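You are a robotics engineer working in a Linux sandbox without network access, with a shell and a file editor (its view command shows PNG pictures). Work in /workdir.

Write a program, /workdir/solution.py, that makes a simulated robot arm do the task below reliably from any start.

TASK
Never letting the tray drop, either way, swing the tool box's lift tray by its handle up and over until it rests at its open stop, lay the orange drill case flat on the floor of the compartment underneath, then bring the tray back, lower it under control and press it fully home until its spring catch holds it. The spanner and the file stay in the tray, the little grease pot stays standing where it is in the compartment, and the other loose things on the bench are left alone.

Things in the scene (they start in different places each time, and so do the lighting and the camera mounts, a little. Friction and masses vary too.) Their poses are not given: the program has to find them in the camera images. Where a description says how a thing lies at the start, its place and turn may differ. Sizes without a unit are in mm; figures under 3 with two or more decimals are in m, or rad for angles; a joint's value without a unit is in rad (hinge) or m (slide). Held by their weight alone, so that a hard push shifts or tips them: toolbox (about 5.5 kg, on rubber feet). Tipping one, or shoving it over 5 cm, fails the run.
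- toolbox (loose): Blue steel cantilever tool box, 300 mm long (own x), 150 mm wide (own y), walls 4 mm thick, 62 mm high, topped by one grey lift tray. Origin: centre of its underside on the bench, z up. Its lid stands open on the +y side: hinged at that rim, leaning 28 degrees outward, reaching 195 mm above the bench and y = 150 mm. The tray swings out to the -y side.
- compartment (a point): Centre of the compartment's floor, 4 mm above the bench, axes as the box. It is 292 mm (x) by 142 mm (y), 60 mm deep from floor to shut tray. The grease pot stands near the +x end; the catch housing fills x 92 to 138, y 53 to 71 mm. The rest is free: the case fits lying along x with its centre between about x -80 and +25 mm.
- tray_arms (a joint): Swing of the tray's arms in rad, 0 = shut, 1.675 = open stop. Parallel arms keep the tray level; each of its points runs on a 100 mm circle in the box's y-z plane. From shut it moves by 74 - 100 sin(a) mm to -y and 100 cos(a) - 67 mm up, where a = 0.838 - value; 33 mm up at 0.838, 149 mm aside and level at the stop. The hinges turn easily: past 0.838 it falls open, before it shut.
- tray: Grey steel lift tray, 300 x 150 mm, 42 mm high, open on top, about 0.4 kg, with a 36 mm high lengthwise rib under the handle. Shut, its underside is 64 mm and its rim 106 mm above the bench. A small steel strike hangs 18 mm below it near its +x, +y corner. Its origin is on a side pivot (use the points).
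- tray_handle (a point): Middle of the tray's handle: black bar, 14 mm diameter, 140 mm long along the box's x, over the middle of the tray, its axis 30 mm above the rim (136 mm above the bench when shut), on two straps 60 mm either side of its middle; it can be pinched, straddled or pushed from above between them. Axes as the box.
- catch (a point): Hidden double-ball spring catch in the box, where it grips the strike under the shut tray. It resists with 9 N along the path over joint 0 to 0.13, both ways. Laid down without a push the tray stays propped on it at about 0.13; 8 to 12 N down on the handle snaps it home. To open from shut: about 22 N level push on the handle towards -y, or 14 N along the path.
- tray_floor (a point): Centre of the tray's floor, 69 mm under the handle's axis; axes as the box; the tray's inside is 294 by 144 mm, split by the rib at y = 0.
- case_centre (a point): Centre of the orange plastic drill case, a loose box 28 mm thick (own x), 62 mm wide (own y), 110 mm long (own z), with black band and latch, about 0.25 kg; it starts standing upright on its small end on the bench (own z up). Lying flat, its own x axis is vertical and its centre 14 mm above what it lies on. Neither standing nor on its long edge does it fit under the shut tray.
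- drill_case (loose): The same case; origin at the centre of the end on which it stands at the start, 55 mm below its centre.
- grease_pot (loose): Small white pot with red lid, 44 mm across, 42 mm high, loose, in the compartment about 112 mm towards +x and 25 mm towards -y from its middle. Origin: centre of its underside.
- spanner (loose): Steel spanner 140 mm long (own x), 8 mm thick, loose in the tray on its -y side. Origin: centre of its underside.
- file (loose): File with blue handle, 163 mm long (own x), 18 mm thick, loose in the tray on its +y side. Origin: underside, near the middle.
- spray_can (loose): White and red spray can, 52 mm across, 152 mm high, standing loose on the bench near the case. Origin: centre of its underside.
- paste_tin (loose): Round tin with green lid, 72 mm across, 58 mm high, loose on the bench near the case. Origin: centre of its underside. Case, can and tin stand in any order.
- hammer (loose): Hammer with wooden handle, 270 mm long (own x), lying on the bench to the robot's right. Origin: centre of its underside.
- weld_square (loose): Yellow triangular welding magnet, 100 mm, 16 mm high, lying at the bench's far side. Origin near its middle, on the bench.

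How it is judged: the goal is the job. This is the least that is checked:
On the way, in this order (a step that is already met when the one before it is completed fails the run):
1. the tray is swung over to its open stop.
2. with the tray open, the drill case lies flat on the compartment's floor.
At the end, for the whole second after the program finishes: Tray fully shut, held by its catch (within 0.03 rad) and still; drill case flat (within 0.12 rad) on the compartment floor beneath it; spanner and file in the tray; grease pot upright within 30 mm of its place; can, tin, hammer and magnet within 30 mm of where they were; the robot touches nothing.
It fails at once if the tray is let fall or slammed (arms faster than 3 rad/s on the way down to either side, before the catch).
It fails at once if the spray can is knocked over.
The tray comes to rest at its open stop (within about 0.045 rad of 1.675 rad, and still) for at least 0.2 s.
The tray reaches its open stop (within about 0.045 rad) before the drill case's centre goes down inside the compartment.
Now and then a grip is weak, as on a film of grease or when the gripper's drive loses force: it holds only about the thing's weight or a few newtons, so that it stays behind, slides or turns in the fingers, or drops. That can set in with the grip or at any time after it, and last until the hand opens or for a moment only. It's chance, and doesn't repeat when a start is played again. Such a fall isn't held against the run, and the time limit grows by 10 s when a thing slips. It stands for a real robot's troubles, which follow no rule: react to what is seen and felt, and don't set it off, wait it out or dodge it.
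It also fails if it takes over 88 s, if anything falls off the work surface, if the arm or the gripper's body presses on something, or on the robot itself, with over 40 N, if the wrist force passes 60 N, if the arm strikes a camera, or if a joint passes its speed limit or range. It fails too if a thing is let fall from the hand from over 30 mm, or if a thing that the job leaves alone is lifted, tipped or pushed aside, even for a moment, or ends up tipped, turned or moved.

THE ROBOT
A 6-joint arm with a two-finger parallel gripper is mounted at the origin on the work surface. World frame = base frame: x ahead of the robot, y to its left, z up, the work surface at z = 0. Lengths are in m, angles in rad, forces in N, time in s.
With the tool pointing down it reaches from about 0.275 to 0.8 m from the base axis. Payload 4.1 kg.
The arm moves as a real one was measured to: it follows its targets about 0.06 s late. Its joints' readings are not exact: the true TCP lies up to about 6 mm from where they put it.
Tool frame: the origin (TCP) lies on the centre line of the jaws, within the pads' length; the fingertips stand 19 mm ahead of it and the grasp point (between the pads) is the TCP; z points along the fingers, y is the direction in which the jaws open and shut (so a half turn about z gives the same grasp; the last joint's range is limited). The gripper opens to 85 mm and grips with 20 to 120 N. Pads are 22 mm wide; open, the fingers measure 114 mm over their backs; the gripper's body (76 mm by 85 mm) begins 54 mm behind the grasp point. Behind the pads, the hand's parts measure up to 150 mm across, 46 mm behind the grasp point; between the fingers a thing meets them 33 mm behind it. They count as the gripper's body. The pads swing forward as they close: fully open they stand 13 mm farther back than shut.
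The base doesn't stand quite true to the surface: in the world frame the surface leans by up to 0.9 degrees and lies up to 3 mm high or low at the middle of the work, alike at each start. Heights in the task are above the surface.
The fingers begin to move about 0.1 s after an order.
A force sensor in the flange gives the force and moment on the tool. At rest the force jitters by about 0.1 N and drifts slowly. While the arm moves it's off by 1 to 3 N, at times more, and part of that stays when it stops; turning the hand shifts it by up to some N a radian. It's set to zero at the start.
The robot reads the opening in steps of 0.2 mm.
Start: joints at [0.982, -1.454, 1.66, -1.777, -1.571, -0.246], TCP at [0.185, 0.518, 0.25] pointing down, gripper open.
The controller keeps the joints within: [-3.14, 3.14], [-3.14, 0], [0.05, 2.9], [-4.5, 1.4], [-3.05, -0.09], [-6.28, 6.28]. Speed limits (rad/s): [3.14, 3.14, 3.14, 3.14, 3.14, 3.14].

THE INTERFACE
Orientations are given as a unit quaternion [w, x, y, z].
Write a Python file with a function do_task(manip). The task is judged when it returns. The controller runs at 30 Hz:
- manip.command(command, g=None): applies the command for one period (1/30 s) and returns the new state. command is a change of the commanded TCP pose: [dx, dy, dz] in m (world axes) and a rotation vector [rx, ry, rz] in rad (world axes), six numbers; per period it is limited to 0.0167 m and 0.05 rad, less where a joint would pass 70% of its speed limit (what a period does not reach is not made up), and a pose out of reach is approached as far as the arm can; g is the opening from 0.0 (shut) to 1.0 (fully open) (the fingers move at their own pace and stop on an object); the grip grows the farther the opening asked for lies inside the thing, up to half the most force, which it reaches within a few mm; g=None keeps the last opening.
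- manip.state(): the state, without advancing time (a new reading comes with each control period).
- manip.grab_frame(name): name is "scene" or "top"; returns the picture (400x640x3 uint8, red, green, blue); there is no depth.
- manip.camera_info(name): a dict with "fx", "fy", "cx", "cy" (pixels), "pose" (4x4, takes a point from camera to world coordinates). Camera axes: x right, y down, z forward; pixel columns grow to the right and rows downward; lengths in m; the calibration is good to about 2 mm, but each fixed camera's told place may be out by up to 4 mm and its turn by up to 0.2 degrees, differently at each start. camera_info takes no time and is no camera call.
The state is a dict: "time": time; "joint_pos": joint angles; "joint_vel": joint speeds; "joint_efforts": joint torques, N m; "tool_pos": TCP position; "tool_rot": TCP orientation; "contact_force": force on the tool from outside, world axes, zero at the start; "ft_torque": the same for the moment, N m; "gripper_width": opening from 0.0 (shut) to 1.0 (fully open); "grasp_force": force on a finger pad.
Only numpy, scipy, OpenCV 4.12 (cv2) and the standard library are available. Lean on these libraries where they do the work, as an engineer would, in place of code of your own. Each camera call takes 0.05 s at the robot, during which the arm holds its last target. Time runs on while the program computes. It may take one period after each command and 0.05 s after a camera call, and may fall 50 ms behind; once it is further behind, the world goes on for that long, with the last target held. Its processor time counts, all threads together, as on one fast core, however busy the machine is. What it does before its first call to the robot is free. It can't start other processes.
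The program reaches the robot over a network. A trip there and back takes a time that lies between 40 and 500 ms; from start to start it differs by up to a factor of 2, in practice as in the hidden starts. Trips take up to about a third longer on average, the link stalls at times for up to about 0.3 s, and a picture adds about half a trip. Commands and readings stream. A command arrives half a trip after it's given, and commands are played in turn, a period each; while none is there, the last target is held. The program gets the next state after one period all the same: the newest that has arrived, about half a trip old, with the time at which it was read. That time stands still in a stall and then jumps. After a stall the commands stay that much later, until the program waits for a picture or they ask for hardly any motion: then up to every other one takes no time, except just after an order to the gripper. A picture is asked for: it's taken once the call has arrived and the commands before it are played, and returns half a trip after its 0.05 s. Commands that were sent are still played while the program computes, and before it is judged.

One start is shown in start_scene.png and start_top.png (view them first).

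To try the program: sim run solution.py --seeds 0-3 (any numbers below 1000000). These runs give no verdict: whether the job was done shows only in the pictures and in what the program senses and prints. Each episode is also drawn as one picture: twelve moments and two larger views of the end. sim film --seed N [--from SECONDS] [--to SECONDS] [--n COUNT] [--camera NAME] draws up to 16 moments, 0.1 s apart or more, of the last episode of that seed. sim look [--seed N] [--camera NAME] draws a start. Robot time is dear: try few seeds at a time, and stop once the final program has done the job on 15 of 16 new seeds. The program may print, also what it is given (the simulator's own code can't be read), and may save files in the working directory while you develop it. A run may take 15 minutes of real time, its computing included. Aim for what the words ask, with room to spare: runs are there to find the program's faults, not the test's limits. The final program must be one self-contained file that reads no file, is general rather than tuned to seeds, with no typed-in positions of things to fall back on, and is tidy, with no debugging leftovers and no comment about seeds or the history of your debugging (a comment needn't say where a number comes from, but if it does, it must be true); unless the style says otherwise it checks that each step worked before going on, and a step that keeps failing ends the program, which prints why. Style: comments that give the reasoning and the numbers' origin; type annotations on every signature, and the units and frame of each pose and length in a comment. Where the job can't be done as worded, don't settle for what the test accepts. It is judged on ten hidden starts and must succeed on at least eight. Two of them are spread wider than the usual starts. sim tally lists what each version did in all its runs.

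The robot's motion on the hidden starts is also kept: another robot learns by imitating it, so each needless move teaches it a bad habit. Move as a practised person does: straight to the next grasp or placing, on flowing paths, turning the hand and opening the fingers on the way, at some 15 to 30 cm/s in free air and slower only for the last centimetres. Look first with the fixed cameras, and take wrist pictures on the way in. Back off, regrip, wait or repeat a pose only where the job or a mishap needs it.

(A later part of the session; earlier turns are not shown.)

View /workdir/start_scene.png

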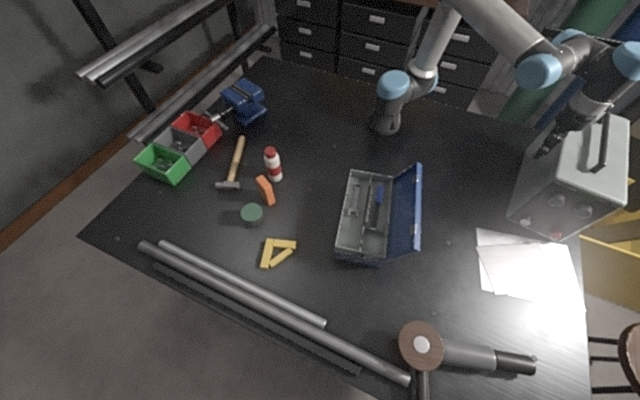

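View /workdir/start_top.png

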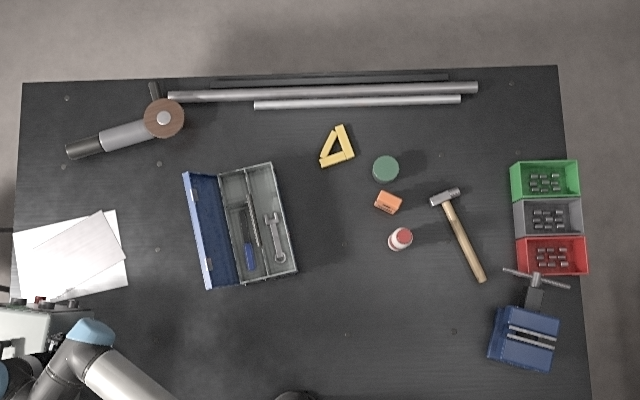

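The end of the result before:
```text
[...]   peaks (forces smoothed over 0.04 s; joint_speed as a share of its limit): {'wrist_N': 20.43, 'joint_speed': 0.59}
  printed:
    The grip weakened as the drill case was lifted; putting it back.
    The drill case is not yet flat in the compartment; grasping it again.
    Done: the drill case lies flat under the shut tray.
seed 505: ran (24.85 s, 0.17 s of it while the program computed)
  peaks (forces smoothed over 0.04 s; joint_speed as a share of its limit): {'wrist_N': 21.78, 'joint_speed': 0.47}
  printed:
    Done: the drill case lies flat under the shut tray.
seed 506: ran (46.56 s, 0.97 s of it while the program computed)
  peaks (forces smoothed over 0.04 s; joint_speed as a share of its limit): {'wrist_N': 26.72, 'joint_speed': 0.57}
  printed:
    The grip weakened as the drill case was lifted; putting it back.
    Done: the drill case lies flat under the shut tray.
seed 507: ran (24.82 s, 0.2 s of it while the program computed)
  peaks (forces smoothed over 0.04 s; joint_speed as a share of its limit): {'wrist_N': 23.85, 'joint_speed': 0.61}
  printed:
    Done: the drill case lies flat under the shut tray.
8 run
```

```bash
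cd /workdir && cat solution.py | sed -n 1,520p
```

```bash
cd /workdir && cat solution.py | sed -n 520,900p
```

```bash
cd /workdir && cat solution.py | sed -n 900,1300p
```

```bash
cd /workdir && ls pics | tail -40; sim tally; cat gaps.py cap.py; ls caps
```

```text
"""Swing the tool box's tray open, lay the drill case flat beneath it, and shut the tray again.

The tray is pinched by its handle and led along its known circle, yielding a little to the
forces across it. The standing case is gripped across its width with the hand leaning one way
and set down with the hand leaning the other way, which turns it flat without a regrip.

Units are m, rad, s and N throughout. A pose is a 4x4 matrix that takes a point from a thing's
own frame into the world (robot base) frame, unless its comment names another frame.
"""
import itertools
from dataclasses import dataclass, replace
from typing import Any, Callable, Iterator, Optional, Sequence

import cv2
import numpy as np
from scipy.ndimage import convolve1d, map_coordinates
from scipy.optimize import least_squares, minimize
from scipy.spatial.distance import cdist
from scipy.spatial.transform import Rotation, Slerp

Array = np.ndarray

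# ---- Sizes from the task's description; lengths in m, in the box's frame unless noted ----
OPEN_STOP = 1.675                                # rad, swing of the tray's arms
TRAY_ARM = 0.100
HANDLE_HEIGHT = 0.136                            # the bar's axis, tray shut
HANDLE_WIDTH = 0.014
FLOOR_HEIGHT = 0.004                             # the compartment's floor
CASE_HALF = np.array([0.014, 0.031, 0.055])      # case frame, origin at its centre
CAN_RADIUS, CAN_HEIGHT = 0.026, 0.152
TIN_RADIUS, TIN_HEIGHT = 0.036, 0.058
FULL_OPENING = 0.085
PERIOD = 1 / 30                                  # s

# ---- Motion ----
FAST, SLOW = 0.28, 0.08                          # m/s, in free air and for the last centimetres
TURN_RATE = 1.15                                 # rad/s; the controller allows 1.5
JOINT_RATE = 2.0                                 # rad/s; the controller clips at 70 % of 3.14
TRAVEL_HEIGHT = 0.205                            # m, world z of the TCP: empty fingers clear the can
CARRY_HEIGHT = 0.25                              # m, world z: so does a case that hangs 83 mm down
SQUEEZE = 0.008                                  # m inside a thing; 5 mm gave the full 58 N on the handle
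STRADDLE = HANDLE_WIDTH + 0.026                  # m open round the handle: 13 mm a side exceeds all errors
RELEASE_GAP = 0.006                              # m over the case's width; more, and the linkage meets the walls
HEIGHT_DOUBT = 0.012                             # m: the arm's 6 mm, the bench's 3 mm and its lean
ATTEMPTS = 4                                     # tries of a step before giving up

# ---- Contact; both stiffnesses were measured by pushing sideways on the pinched handle ----
STIFFNESS = 6500.0                               # N per m of commanded motion
GRIP_STIFFNESS = 19000.0                         # N per m of measured motion: fingers and box alone
FIRM_GRIP = 42.0                                 # N on a pad; sound grips read 58 to 71, a slipping one 25
JAM_FORCE = 35.0                                 # N; opening the catch takes 22 N at most
BUMP_FORCE = 22.0                                # N, well over the sensor's error in motion


class TaskError(RuntimeError):
    """A step that cannot be completed; the message says why."""


# =============================================================================================
# Geometry
# =============================================================================================

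def make_pose(position: Sequence[float] = (0, 0, 0), rotvec: Sequence[float] = (0, 0, 0)) -> Array:
    """Pose from a position (m) and a rotation vector (rad)."""
    pose = np.eye(4)
    pose[:3, :3] = Rotation.from_rotvec(rotvec).as_matrix()
    pose[:3, 3] = position
    return pose


def apply(pose: Array, points: Array) -> Array:
    """Points (m) carried from the pose's own frame into its parent frame; N poses give N sets of points."""
    origin = pose[:3, 3] if pose.ndim == 2 else pose[:, None, :3, 3]
    return np.asarray(points) @ pose[..., :3, :3].swapaxes(-1, -2) + origin


def moved(pose: Array, shift: Sequence[float]) -> Array:
    """The pose shifted along the world's axes (m)."""
    result = pose.copy()
    result[:3, 3] += shift
    return result


def at_height(pose: Array, height: float) -> Array:
    """The pose moved straight up or down to a world z (m)."""
    return moved(pose, (0, 0, height - pose[2, 3]))


def raised(pose: Array, height: float) -> Array:
    """The pose moved straight up to a world z (m), unless it is higher already."""
    return at_height(pose, max(pose[2, 3], height))


def between(a: Array, b: Array, share: float) -> Array:
    """The pose a share (0 to 1) of the way from `a` to `b`."""
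    change = np.linalg.inv(a) @ b
    return a @ make_pose(share * change[:3, 3], share * Rotation.from_matrix(change[:3, :3]).as_rotvec())


def turn_between(a: Array, b: Array) -> float:
    """Angle (rad) between the orientations of two poses."""
    return float(np.arccos(np.clip((np.sum(a[:3, :3] * b[:3, :3]) - 1) / 2, -1, 1)))


def tilt_of(tool: Array) -> float:
    """Angle (rad) between the fingers and straight down."""
    return float(np.arccos(np.clip(-tool[2, 2], -1, 1)))


def straightened(tool: Array, angle: float) -> Array:
    """The tool pose turned about its TCP by `angle` (rad) towards pointing straight down."""
    axis = np.cross(tool[:3, 2], (0, 0, -1))
    result = tool.copy()
    result[:3, :3] = Rotation.from_rotvec(angle * axis / max(np.linalg.norm(axis), 1e-9)).as_matrix() @ tool[:3, :3]
    return result


def grid(*axes: Sequence[float]) -> Array:
    """All combinations of the axes' values, one to a row."""
    return np.array(list(itertools.product(*axes)), dtype=float)


def polyline(corners: Sequence[Sequence[float]], spacing: float) -> Array:
    """Points about `spacing` (m) apart along a chain of straight lines."""
    ends = np.array(corners, dtype=float)
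    return np.vstack([np.linspace(a, b, 2 + int(np.linalg.norm(b - a) / spacing))
                      for a, b in zip(ends, ends[1:])])


def tray_shift(swing: float) -> Array:
    """Displacement (m, box frame) of the tray from shut, at a swing of its arms (rad)."""
    start = OPEN_STOP / 2
    return TRAY_ARM * np.array([0, np.sin(start - swing) - np.sin(start), np.cos(start - swing) - np.cos(start)])


def handle_point(swing: float) -> Array:
    """Middle of the handle (m, box frame) at a swing (rad)."""
    return tray_shift(swing) + (0, 0, HANDLE_HEIGHT)


HALF_TURN = make_pose(rotvec=(0, 0, np.pi))      # about the tool's z: the same grasp
CASE_SYMMETRIES = [np.eye(4)] + [make_pose(rotvec=np.pi * axis) for axis in np.eye(3)]
CASE_CORNERS = grid([-1, 1], [-1, 1], [-1, 1]) * CASE_HALF          # m, case frame
CASE_SURFACE = grid([-1, 1], [-1, 0, 1], np.linspace(-1, 1, 5)) * CASE_HALF
# The case's three resting poses on a level surface at z = 0.
STANDING = make_pose((0, 0, CASE_HALF[2]))
FLAT = make_pose((0, 0, CASE_HALF[0]), (0, np.pi / 2, 0))           # its length along x
ON_EDGE = make_pose((0, 0, CASE_HALF[1]), np.full(3, 2 * np.pi / 3 / np.sqrt(3)))      # likewise


# =============================================================================================
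# Vision
# =============================================================================================

class View:
    """One picture with its camera model. `correction` is a rigid motion of the camera's told pose."""

    def __init__(self, image: Array, info: dict, correction: Array) -> None:
        self.pose = correction @ info["pose"]
        self.focal = np.array([info["fx"], info["fy"]])
        self.centre = np.array([info["cx"], info["cy"]])
        # The grey bench fills most of the picture's middle, which gives the colour of the light.
        light = np.median(image[100:300:4, 160:480:4], axis=(0, 1)) + 1
        soft = cv2.transform(cv2.GaussianBlur(image, (0, 0), 0.7), np.diag(light[0] / light))
        self.hsv = cv2.cvtColor(soft, cv2.COLOR_RGB2HSV)
        # Logarithms make contrasts independent of the lighting; the offsets damp noise in the dark.
        grey = np.log(cv2.cvtColor(soft, cv2.COLOR_RGB2GRAY).astype(np.float32) + 20)
        self.ridges = np.tanh((grey - cv2.GaussianBlur(grey, (0, 0), 1.3)) / 0.15)
        self.redness = np.log(soft[..., 0].astype(np.float32) + 30)
        # In sample pictures the case had about hue 8-12 and saturation 100-130, red things hue 0-2,
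        # the magnet hue 17 and up, and the hammer's handle a saturation under 95.
        hue, saturation, value = cv2.split(self.hsv)
        yellowest = np.where(value > 250, 18, 13)        # where red clips, orange turns yellowish
        self.orange = (hue >= 5) & (hue <= yellowest) & (saturation > 72) & (value > 45)
        # Its shaded faces turn dull red in the box's blue light, so its outline is judged more leniently.
        by_hue = np.interp(np.arange(256), [12, 16, 172, 178], [1, 0, 0, 1]).astype(np.float32)
        by_saturation = np.interp(np.arange(256), [35, 90], [0, 1]).astype(np.float32)
        self.warmth = np.maximum(by_hue[hue], self.orange) * by_saturation[saturation] * (value > 35)

    def project(self, points: Array) -> Array:
        """Pixels (column, row) of world points (m)."""
        local = (points - self.pose[:3, 3]) @ self.pose[:3, :3]
        return local[..., :2] / local[..., 2:] * self.focal + self.centre

    def on_plane(self, pixels: Array, height: float) -> Array:
        """World points (m) where the pixels' rays meet the level plane z = height."""
        rays = np.insert((pixels - self.centre) / self.focal, 2, 1, axis=-1) @ self.pose[:3, :3].T
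        return self.pose[:3, 3] + rays * (height - self.pose[2, 3]) / rays[..., 2:]

    def coloured(self, hues: tuple[int, int], saturation: float) -> Array:
        """Mask of the pixels within a range of OpenCV hues (which may start below 0)."""
        hue = (self.hsv[..., 0].astype(np.int16) - hues[0]) % 180
        return (hue <= hues[1] - hues[0]) & (self.hsv[..., 1] >= saturation) & (self.hsv[..., 2] > 25)


def sample(image: Array, pixels: Array, order: int = 1) -> Array:
    """The image's values at (column, row) positions."""
    return map_coordinates(image, [pixels[..., 1], pixels[..., 0]], order=order, mode="nearest")


def blobs(mask: Array, min_area: float) -> list[Array]:
    """Outlines (pixels) of a mask's patches, without specks and thin fringes."""
    clean = cv2.morphologyEx(mask.astype(np.uint8), cv2.MORPH_OPEN, np.ones((3, 3), np.uint8))
    outlines = cv2.findContours(clean, cv2.RETR_EXTERNAL, cv2.CHAIN_APPROX_NONE)[0]
    return [line[:, 0].astype(float) for line in outlines if cv2.contourArea(line) >= min_area]


# Centre lines of the shut tray's 3 mm rim and of the rib's top beyond the handle (m, box frame).
# They show as thin bright lines.
TRAY_LINES = np.vstack([
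    polyline([(x * 0.1485, y * 0.0735, 0.106) for x, y in ((1, 1), (1, -1), (-1, -1), (-1, 1), (1, 1))], 0.005),
    polyline([(0.08, 0, 0.103), (0.1485, 0, 0.103)], 0.005),
    polyline([(-0.08, 0, 0.103), (-0.1485, 0, 0.103)], 0.005)])


def level_pose(place: Sequence[float]) -> Array:
    """Pose on the bench from world x, y (m) and yaw (rad)."""
    return make_pose((place[0], place[1], 0), (0, 0, place[2]))


def fit_tray(view: View, guess: Array, yaws: Sequence[float]) -> tuple[float, Array]:
    """Best match of the shut tray's lines within 30 mm of a guessed place (x, y, yaw).

    Returns the lines' mean ridge strength (0 to 1) and the place.
    """
    steps = np.arange(-0.03, 0.031, 0.0025)
    shifts = grid(steps, steps, [0])
    candidates = []
    for yaw in yaws:
        points = apply(level_pose(guess + (0, 0, yaw)), TRAY_LINES[::3]) + shifts[:, None]
        scores = sample(view.ridges, view.project(points), order=0).mean(axis=1)
        candidates.append((scores.max(), guess + shifts[scores.argmax()] + (0, 0, yaw)))
    start = max(candidates, key=lambda candidate: candidate[0])[1]
    simplex = start + np.vstack([np.zeros(3), np.diag([0.003, 0.003, 0.015])])
    fit = minimize(lambda place: -sample(view.ridges, view.project(apply(level_pose(place), TRAY_LINES))).mean(),
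                   start, method="Nelder-Mead", options={"initial_simplex": simplex, "xatol": 2e-4, "fatol": 1e-3})
    return -fit.fun, fit.x


def find_box_lid(view: View) -> tuple[Array, float]:
    """Rough middle (world x, y) and direction (rad, up to half a turn) of the box's open lid.

    Seen from above it is a blue strip of about 300 by 80 mm. Glare can wash out parts of it, so
    a faint blue counts, and the strip is sought with a matched filter on a 10 mm map.
    """
    xs, ys = np.arange(0.1, 0.95, 0.01), np.arange(-0.7, 0.7, 0.01)
    cells = grid(xs, ys, [0.15])                 # at the lid's middle height, all over the arm's reach
    blue = sample(view.coloured((103, 128), 35).astype(np.float32), view.project(cells)).reshape(len(xs), len(ys))
    dx, dy = np.mgrid[-21:22, -21:22] * 0.01
    best = (-np.inf, 0, 0.0)
    for yaw in np.arange(0, np.pi, 0.08):
        along, across = np.abs(dx * np.cos(yaw) + dy * np.sin(yaw)), np.abs(dy * np.cos(yaw) - dx * np.sin(yaw))
        strip = (along < 0.15) & (across < 0.04)
        surround = (along < 0.19) & (across < 0.08) & ~strip
        response = cv2.filter2D(blue, -1, strip / strip.sum() - surround / surround.sum())
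        best = max(best, (response.max(), response.argmax(), yaw))
    return cells[best[1], :2], best[2]


def find_box(top: View, scene: View) -> Optional[list[Array]]:
    """The shut box's place (world x, y, yaw) according to each of the two cameras."""
    for view in (top, scene):                    # glare that hides the lid from one camera spares the other
        middle, direction = find_box_lid(view)
        fits = []
        for yaw in (direction, direction - np.pi):
            origin = apply(level_pose((*middle, yaw)), (0, -0.115, 0))      # the lid's middle is at y = 115 mm
            fits.append(fit_tray(top, np.array([*origin[:2], yaw]), np.arange(-0.175, 0.18, 0.025)))
        strength, place = max(fits, key=lambda fit: fit[0])
        if strength > 0.35:                      # sample pictures: true fits 0.5 and up, false ones to 0.25
            break
    else:
        return None
    strength, second = fit_tray(scene, place, [0])
    agrees = strength > 0.25 and np.linalg.norm((second - place)[:2]) < 0.018
    return [place, second if agrees else place]


def find_swing(views: Sequence[View], box: Array) -> float:
    """The swing (rad) at which the tray's lines match the pictures best."""
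    swings = np.arange(-0.04, OPEN_STOP + 0.05, 0.01)
    points = apply(box, TRAY_LINES + np.array([tray_shift(swing) for swing in swings])[:, None])
    scores = sum(sample(view.ridges, view.project(points)).mean(axis=1) for view in views)
    return float(np.clip(swings[np.argmax(scores)], 0, OPEN_STOP))


def find_lid(views: Sequence[View], hues: tuple[int, int], saturation: int, radius: float,
             height: float) -> Optional[Array]:
    """Centre (m, world) of a round coloured lid of known radius and height (m)."""
    top, scene = views
    seen_from_scene = cv2.blur(scene.coloured(hues, saturation).astype(np.float32), (7, 7))
    best, best_error = None, 1.0
    # The second, lower threshold is for a lid that glare has paled.
    for outline in blobs(top.coloured(hues, saturation), 40) + blobs(top.coloured(hues, 0.7 * saturation), 40):
        points = top.on_plane(outline, height)
        centre = points.mean(axis=0)
        misfit = np.sqrt(np.mean((np.linalg.norm(points - centre, axis=1) / radius - 1) ** 2))
        unconfirmed = 1 - sample(seen_from_scene, scene.project(centre[None]))[0]
        error = misfit / 0.4 + 0.3 * unconfirmed     # the scene camera's view of it may be blocked
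        if error < best_error:
            best, best_error = centre, error
    return best


def case_outline(view: View, case: Array) -> tuple[Array, Array]:
    """Points (m, case frame) along the case's silhouette, and their outward image normals."""
    pixels = view.project(apply(case, CASE_CORNERS))
    start = cv2.convexHull(pixels.astype(np.float32), returnPoints=False)[:, 0]
    end = np.roll(start, -1)
    sides = pixels[end] - pixels[start]
    lengths = np.linalg.norm(sides, axis=1)
    reached = np.concatenate([[0], np.cumsum(lengths)])
    along = (np.arange(60) + 0.5) / 60 * reached[-1]
    side = np.searchsorted(reached, along) - 1
    share = ((along - reached[side]) / lengths[side])[:, None]
    points = CASE_CORNERS[start[side]] * (1 - share) + CASE_CORNERS[end[side]] * share
    return points, sides[side][:, ::-1] * (1, -1) / lengths[side, None]


def orange_contrast(view: View, pixels: Array, normals: Array) -> Array:
    """How much more orange it is just inside outline pixels than just outside (colour bleeds by 2 px)."""
    return sample(view.warmth, pixels - 2 * normals, 0) - sample(view.warmth, pixels + 2.5 * normals, 0)


def case_edges(view: View, case: Array, reach: float) -> tuple[Array, Array, Array]:
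    """The brightness edges within `reach` pixels of the case's silhouette that have orange inside.

    Returns the outline points (m, case frame), their normals and the edges' pixels.
    """
    points, normals = case_outline(view, case)
    pixels = view.project(apply(case, points))
    steps = np.arange(-reach - 0.5, reach + 0.6, 0.25)
    profiles = sample(view.redness, pixels[:, None] + steps[:, None] * normals[:, None])
    drops = profiles[:, :-4] - profiles[:, 4:]   # over one pixel
    best = drops.argmax(axis=1)
    edges = pixels + steps[best + 2, None] * normals
    found = ((drops.max(axis=1) > 0.08) & (best > 0) & (best < drops.shape[1] - 1)
             & (orange_contrast(view, edges, normals) > 0.1))
    return points[found], normals[found], edges[found]


def refine_case(views: Sequence[View], guess: Array, axes: Array, freedom: Array) -> tuple[float, Array]:
    """Fit the case's silhouette to the edges in both pictures; returns a quality (0 to 1) and the pose.

    `freedom` says how far it may plausibly move along (m) and turn about (rad) the columns of `axes`.
    """
    def posed(change: Array) -> Array:
        motion = change * freedom
        return moved(make_pose(rotvec=axes @ motion[3:]) @ moved(guess, -guess[:3, 3]),
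                     guess[:3, 3] + axes @ motion[:3])

    def misfits(change: Array, matches: list) -> Array:
        case = posed(change)
        gaps = [np.sum((view.project(apply(case, points)) - edges) * normals, axis=1)
                for view, (points, normals, edges) in zip(views, matches)]
        return np.concatenate([change, *gaps])

    change = np.zeros(6)
    for reach in (4.0, 3.0, 2.0):
        matches = [case_edges(view, posed(change), reach) for view in views]
        fit = least_squares(misfits, change, args=(matches,), loss="soft_l1", f_scale=0.5, max_nfev=6)
        change = fit.x
    on_edge = np.sum(np.abs(fit.fun[6:]) < 0.9)
    return float(on_edge) / (60 * len(views)), posed(change)


def search_case(views: Sequence[View], guesses: Sequence[Array], shifts: Array, axes: Array,
                freedom: Array, keep: int) -> tuple[float, Array]:
    """Try each guessed pose at each shift (m, world) by colour, then refine the `keep` best."""
    ranked = []
    for guess in guesses:
        scores = np.zeros(len(shifts))
        for view in views:
            points, normals = case_outline(view, guess)
            slides = view.project(guess[:3, 3] + shifts) - view.project(guess[:3, 3])
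            pixels = view.project(apply(guess, points[::2])) + slides[:, None]
            scores += orange_contrast(view, pixels, normals[::2]).mean(axis=1)
        ranked.append((scores.max(), moved(guess, shifts[scores.argmax()])))
    ranked.sort(key=lambda entry: -entry[0])
    return max((refine_case(views, pose, axes, freedom) for _, pose in ranked[:keep]), key=lambda fit: fit[0])


# How far (m, rad) a fit may stray from its guess: resting on a level surface; in any pose (both
# along the world's axes); held between the pads (along the tool's axes).
RESTING_FREEDOM = np.array([0.01, 0.01, 0.0015, 0.003, 0.003, 0.3])
FULL_FREEDOM = np.array([0.01, 0.01, 0.01, 0.3, 0.3, 0.3])
HELD_FREEDOM = np.array([0.006, 0.004, 0.006, 0.01, 0.2, 0.01])


def find_resting_case(views: Sequence[View], rests: Sequence[Array]) -> tuple[float, Optional[Array]]:
    """The best fit of the case in one of the given resting poses, anywhere on the bench."""
    steps = np.arange(-0.024, 0.025, 0.004)
    top = views[0]
    guesses = [level_pose((*top.on_plane(outline.mean(axis=0), rest[2, 3])[:2], yaw)) @ rest
               for outline in blobs(top.orange, 50) for rest in rests
               for yaw in np.arange(0, np.pi, np.pi / 16)]
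    if not guesses:
        return 0.0, None
    return search_case(views, guesses, grid(steps, steps, [0]), np.eye(3), RESTING_FREEDOM, 2 * len(rests))


def find_fallen_case(views: Sequence[View]) -> tuple[float, Optional[Array]]:
    """The case after a mishap: resting on any face, or else propped on something in any pose."""
    either_floor = (0, 0, FLOOR_HEIGHT / 2)      # the bench or the compartment's
    quality, case = find_resting_case(views, [moved(rest, either_floor) for rest in (STANDING, FLAT, ON_EDGE)])
    if case is None or quality > 0.8:
        return quality, case
    # Its height is now unknown, so it is sought along the top camera's line of sight.
    sight = views[0].pose[:3, 3] - case[:3, 3]
    steps = np.arange(-0.012, 0.013, 0.006)
    shifts = np.vstack([grid(steps, steps, [0]) + sight / sight[2] * (height - case[2, 3])
                        for height in np.arange(0.02, 0.18, 0.012)])
    guesses = [make_pose(case[:3, 3], rotvec) for rotvec in Rotation.random(300, rng=0).as_rotvec()]
    free_quality, free_case = search_case(views, guesses, shifts, np.eye(3), FULL_FREEDOM, 8)
    # Three more degrees of freedom always fit a little better.
    return (free_quality, free_case) if free_quality > quality + 0.1 else (quality, case)


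def find_held_case(views: Sequence[View], tool: Array, expected: Array) -> Optional[Array]:
    """The case's pose between the pads, where it can only turn about the jaws' axis and slide.

    None unless the pictures clearly favour another pose than the expected one.
    """
    steps = np.arange(-0.024, 0.025, 0.006)
    in_hand = np.linalg.inv(tool) @ expected
    guesses = [tool @ make_pose(rotvec=(0, turn, 0)) @ in_hand for turn in np.radians(np.arange(-120, 121, 12))]
    shifts = grid(steps, [-0.004, 0, 0.004], steps) @ tool[:3, :3].T
    quality, seen = search_case(views, guesses, shifts, tool[:3, :3], HELD_FREEDOM, 5)
    unmoved_quality, _ = refine_case(views, expected, tool[:3, :3], HELD_FREEDOM * (0.5, 1, 0.5, 1, 0.1, 1))
    return seen if quality > max(0.3, unmoved_quality + 0.1) else None


# =============================================================================================
# The robot's shape and the room around it
# =============================================================================================

def arm_posture(tools: Array) -> tuple[Array, Array]:
    """Joint angles (N x 6) and world positions (N x 4 x 3) of the elbow and the three wrist joints.

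    Closed-form inverse kinematics for N tool poses, on the branch the arm starts in. The
    lengths are a UR5e's, which with 154 mm of tool reproduce the start pose's readings.
    """
    upper, fore, up = 0.425, 0.392, np.array([0.0, 0.0, 1.0])
    fingers, jaws = tools[:, :3, 2], tools[:, :3, 1]
    wrist3 = tools[:, :3, 3] - 0.2544 * fingers
    pan = (np.arctan2(wrist3[:, 1], wrist3[:, 0])
           - np.arcsin(np.minimum(1, 0.134 / np.hypot(wrist3[:, 0], wrist3[:, 1]))))
    outward = np.stack([np.cos(pan), np.sin(pan), np.zeros_like(pan)], axis=1)
    sideways = np.cross(up, outward)
    link = np.cross(fingers, sideways)
    link /= np.linalg.norm(link, axis=1, keepdims=True)
    wrist2 = wrist3 - 0.1 * link
    wrist1 = wrist2 - 0.134 * sideways
    out, rise = np.vecdot(wrist1, outward), wrist1[:, 2] - 0.163
    bend = np.arccos(np.clip((out ** 2 + rise ** 2 - upper ** 2 - fore ** 2) / (2 * upper * fore), -1, 1))
    lift = np.arctan2(rise, out) + np.arctan2(fore * np.sin(bend), upper + fore * np.cos(bend))
    elbow = upper * np.cos(lift)[:, None] * outward + (0.163 + upper * np.sin(lift))[:, None] * up
    pitch = -np.pi / 2 - np.arctan2(link[:, 2], np.vecdot(link, outward)) + lift - bend
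    roll = np.arctan2(-np.vecdot(jaws, link), np.vecdot(jaws, np.cross(fingers, link)))
    joints = np.stack([pan, -lift, bend, pitch, -np.arccos(np.vecdot(fingers, sideways)), roll], axis=1)
    return joints, np.stack([elbow, wrist1, wrist2, wrist3], axis=1)


def within_reach(tools: Array) -> bool:
    """Whether all the tool poses keep the arm well clear of its limits, of full stretch and of itself."""
    joints = arm_posture(tools)[0][:, 1:5]
    return bool(np.all((joints > (-2.6, 0.45, -4.2, -2.7)) & (joints < (-0.15, 2.55, 1.1, -0.45))))


def needs_flip(tool: Array, current: Array) -> bool:
    """Whether the same grasp half a turn round takes less turning of the last joint from `current`."""
    rolls = arm_posture(np.array([tool, current]))[0][:, 5]
    return bool(np.cos(rolls[0] - rolls[1]) < 0)


def hand_points(opening: float) -> Array:
    """Points (m, tool frame) on the fingers, their linkages and the body's front, at an opening (m)."""
    half = opening / 2
    tip = 0.019 - 0.013 * (opening / FULL_OPENING) ** 2.6      # the pads swing back on an arc
    # The linkage is widest 52 mm behind the fingertip (150 mm when open); the knuckles behind
    # it, as on a Robotiq 2F-85, stay about 138 mm across.
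    finger = np.vstack([polyline([(x, half, tip - 0.037), (x, half, tip), (x, half + 0.008, tip),
                                  (x, half + 0.0145, tip - 0.037), (x, half + 0.0325, tip - 0.052),
                                  (x, 0.069, -0.09), (x, 0.0425, -0.1)], 0.015) for x in (-0.011, 0.011)])
    body = polyline([(x * 0.038, y * 0.0425, -0.054) for x, y in ((1, 1), (1, -1), (-1, -1), (-1, 1), (1, 1))], 0.02)
    return np.vstack([finger, finger * (1, -1, 1), body])


def robot_spheres(tools: Array, opening: float) -> tuple[Array, Array]:
    """World centres (N x M x 3) and radii (M) of spheres that cover the hand and the lower arm."""
    hand, stem = hand_points(opening), grid([0], [0], np.linspace(-0.09, -0.21, 6))
    elbow, wrist1, wrist2, wrist3 = arm_posture(tools)[1].swapaxes(0, 1)
    arm = [wrist3, wrist2, wrist1] + [wrist1 + share * (elbow - wrist1) for share in (0.15, 0.3, 0.45)]
    radii = np.concatenate([np.zeros(len(hand)), np.full(len(stem), 0.045), np.full(len(arm), 0.068)])
    return np.concatenate([apply(tools, np.vstack([hand, stem])), np.stack(arm, axis=1)], axis=1), radii


def block_distance(points: Array, centre: Sequence[float], half: Sequence[float]) -> Array:
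    """Signed distance (m) from points to a block that lies along their frame's axes."""
    excess = np.abs(points - centre) - half
    return np.linalg.norm(np.maximum(excess, 0), axis=-1) + np.minimum(excess.max(axis=-1), 0)


def post_distance(points: Array, top: Sequence[float], radius: float) -> Array:
    """Distance (m) from points to an upright cylinder, given by the centre of its top."""
    offset = points - top
    return np.hypot(np.maximum(np.hypot(offset[..., 0], offset[..., 1]) - radius, 0), np.maximum(offset[..., 2], 0))


# The box and the shut tray as blocks: centre and half sizes (m, box frame). Walls are thickened outwards to
# 20 mm so that none can pass unnoticed between two of the hand's points.
BOX_BLOCKS = [
    ((0, 0.081, 0.031), (0.15, 0.01, 0.031)), ((0, -0.081, 0.031), (0.15, 0.01, 0.031)),        # side walls
    ((0.156, 0, 0.031), (0.01, 0.075, 0.031)), ((-0.156, 0, 0.031), (0.01, 0.075, 0.031)),      # end walls
    ((0.115, 0.062, 0.031), (0.023, 0.009, 0.031))]                                             # catch
TRAY_BLOCKS = [((0, 0, 0.085), (0.15, 0.075, 0.021)), ((0, 0, 0.124), (0.07, 0.007, 0.019))]    # tray, handle
LID_IN_BOX = make_pose((0, 0.075, 0.062), (-np.radians(28), 0, 0))  # origin at the hinge, z up the lid


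@dataclass
class Bench:
```

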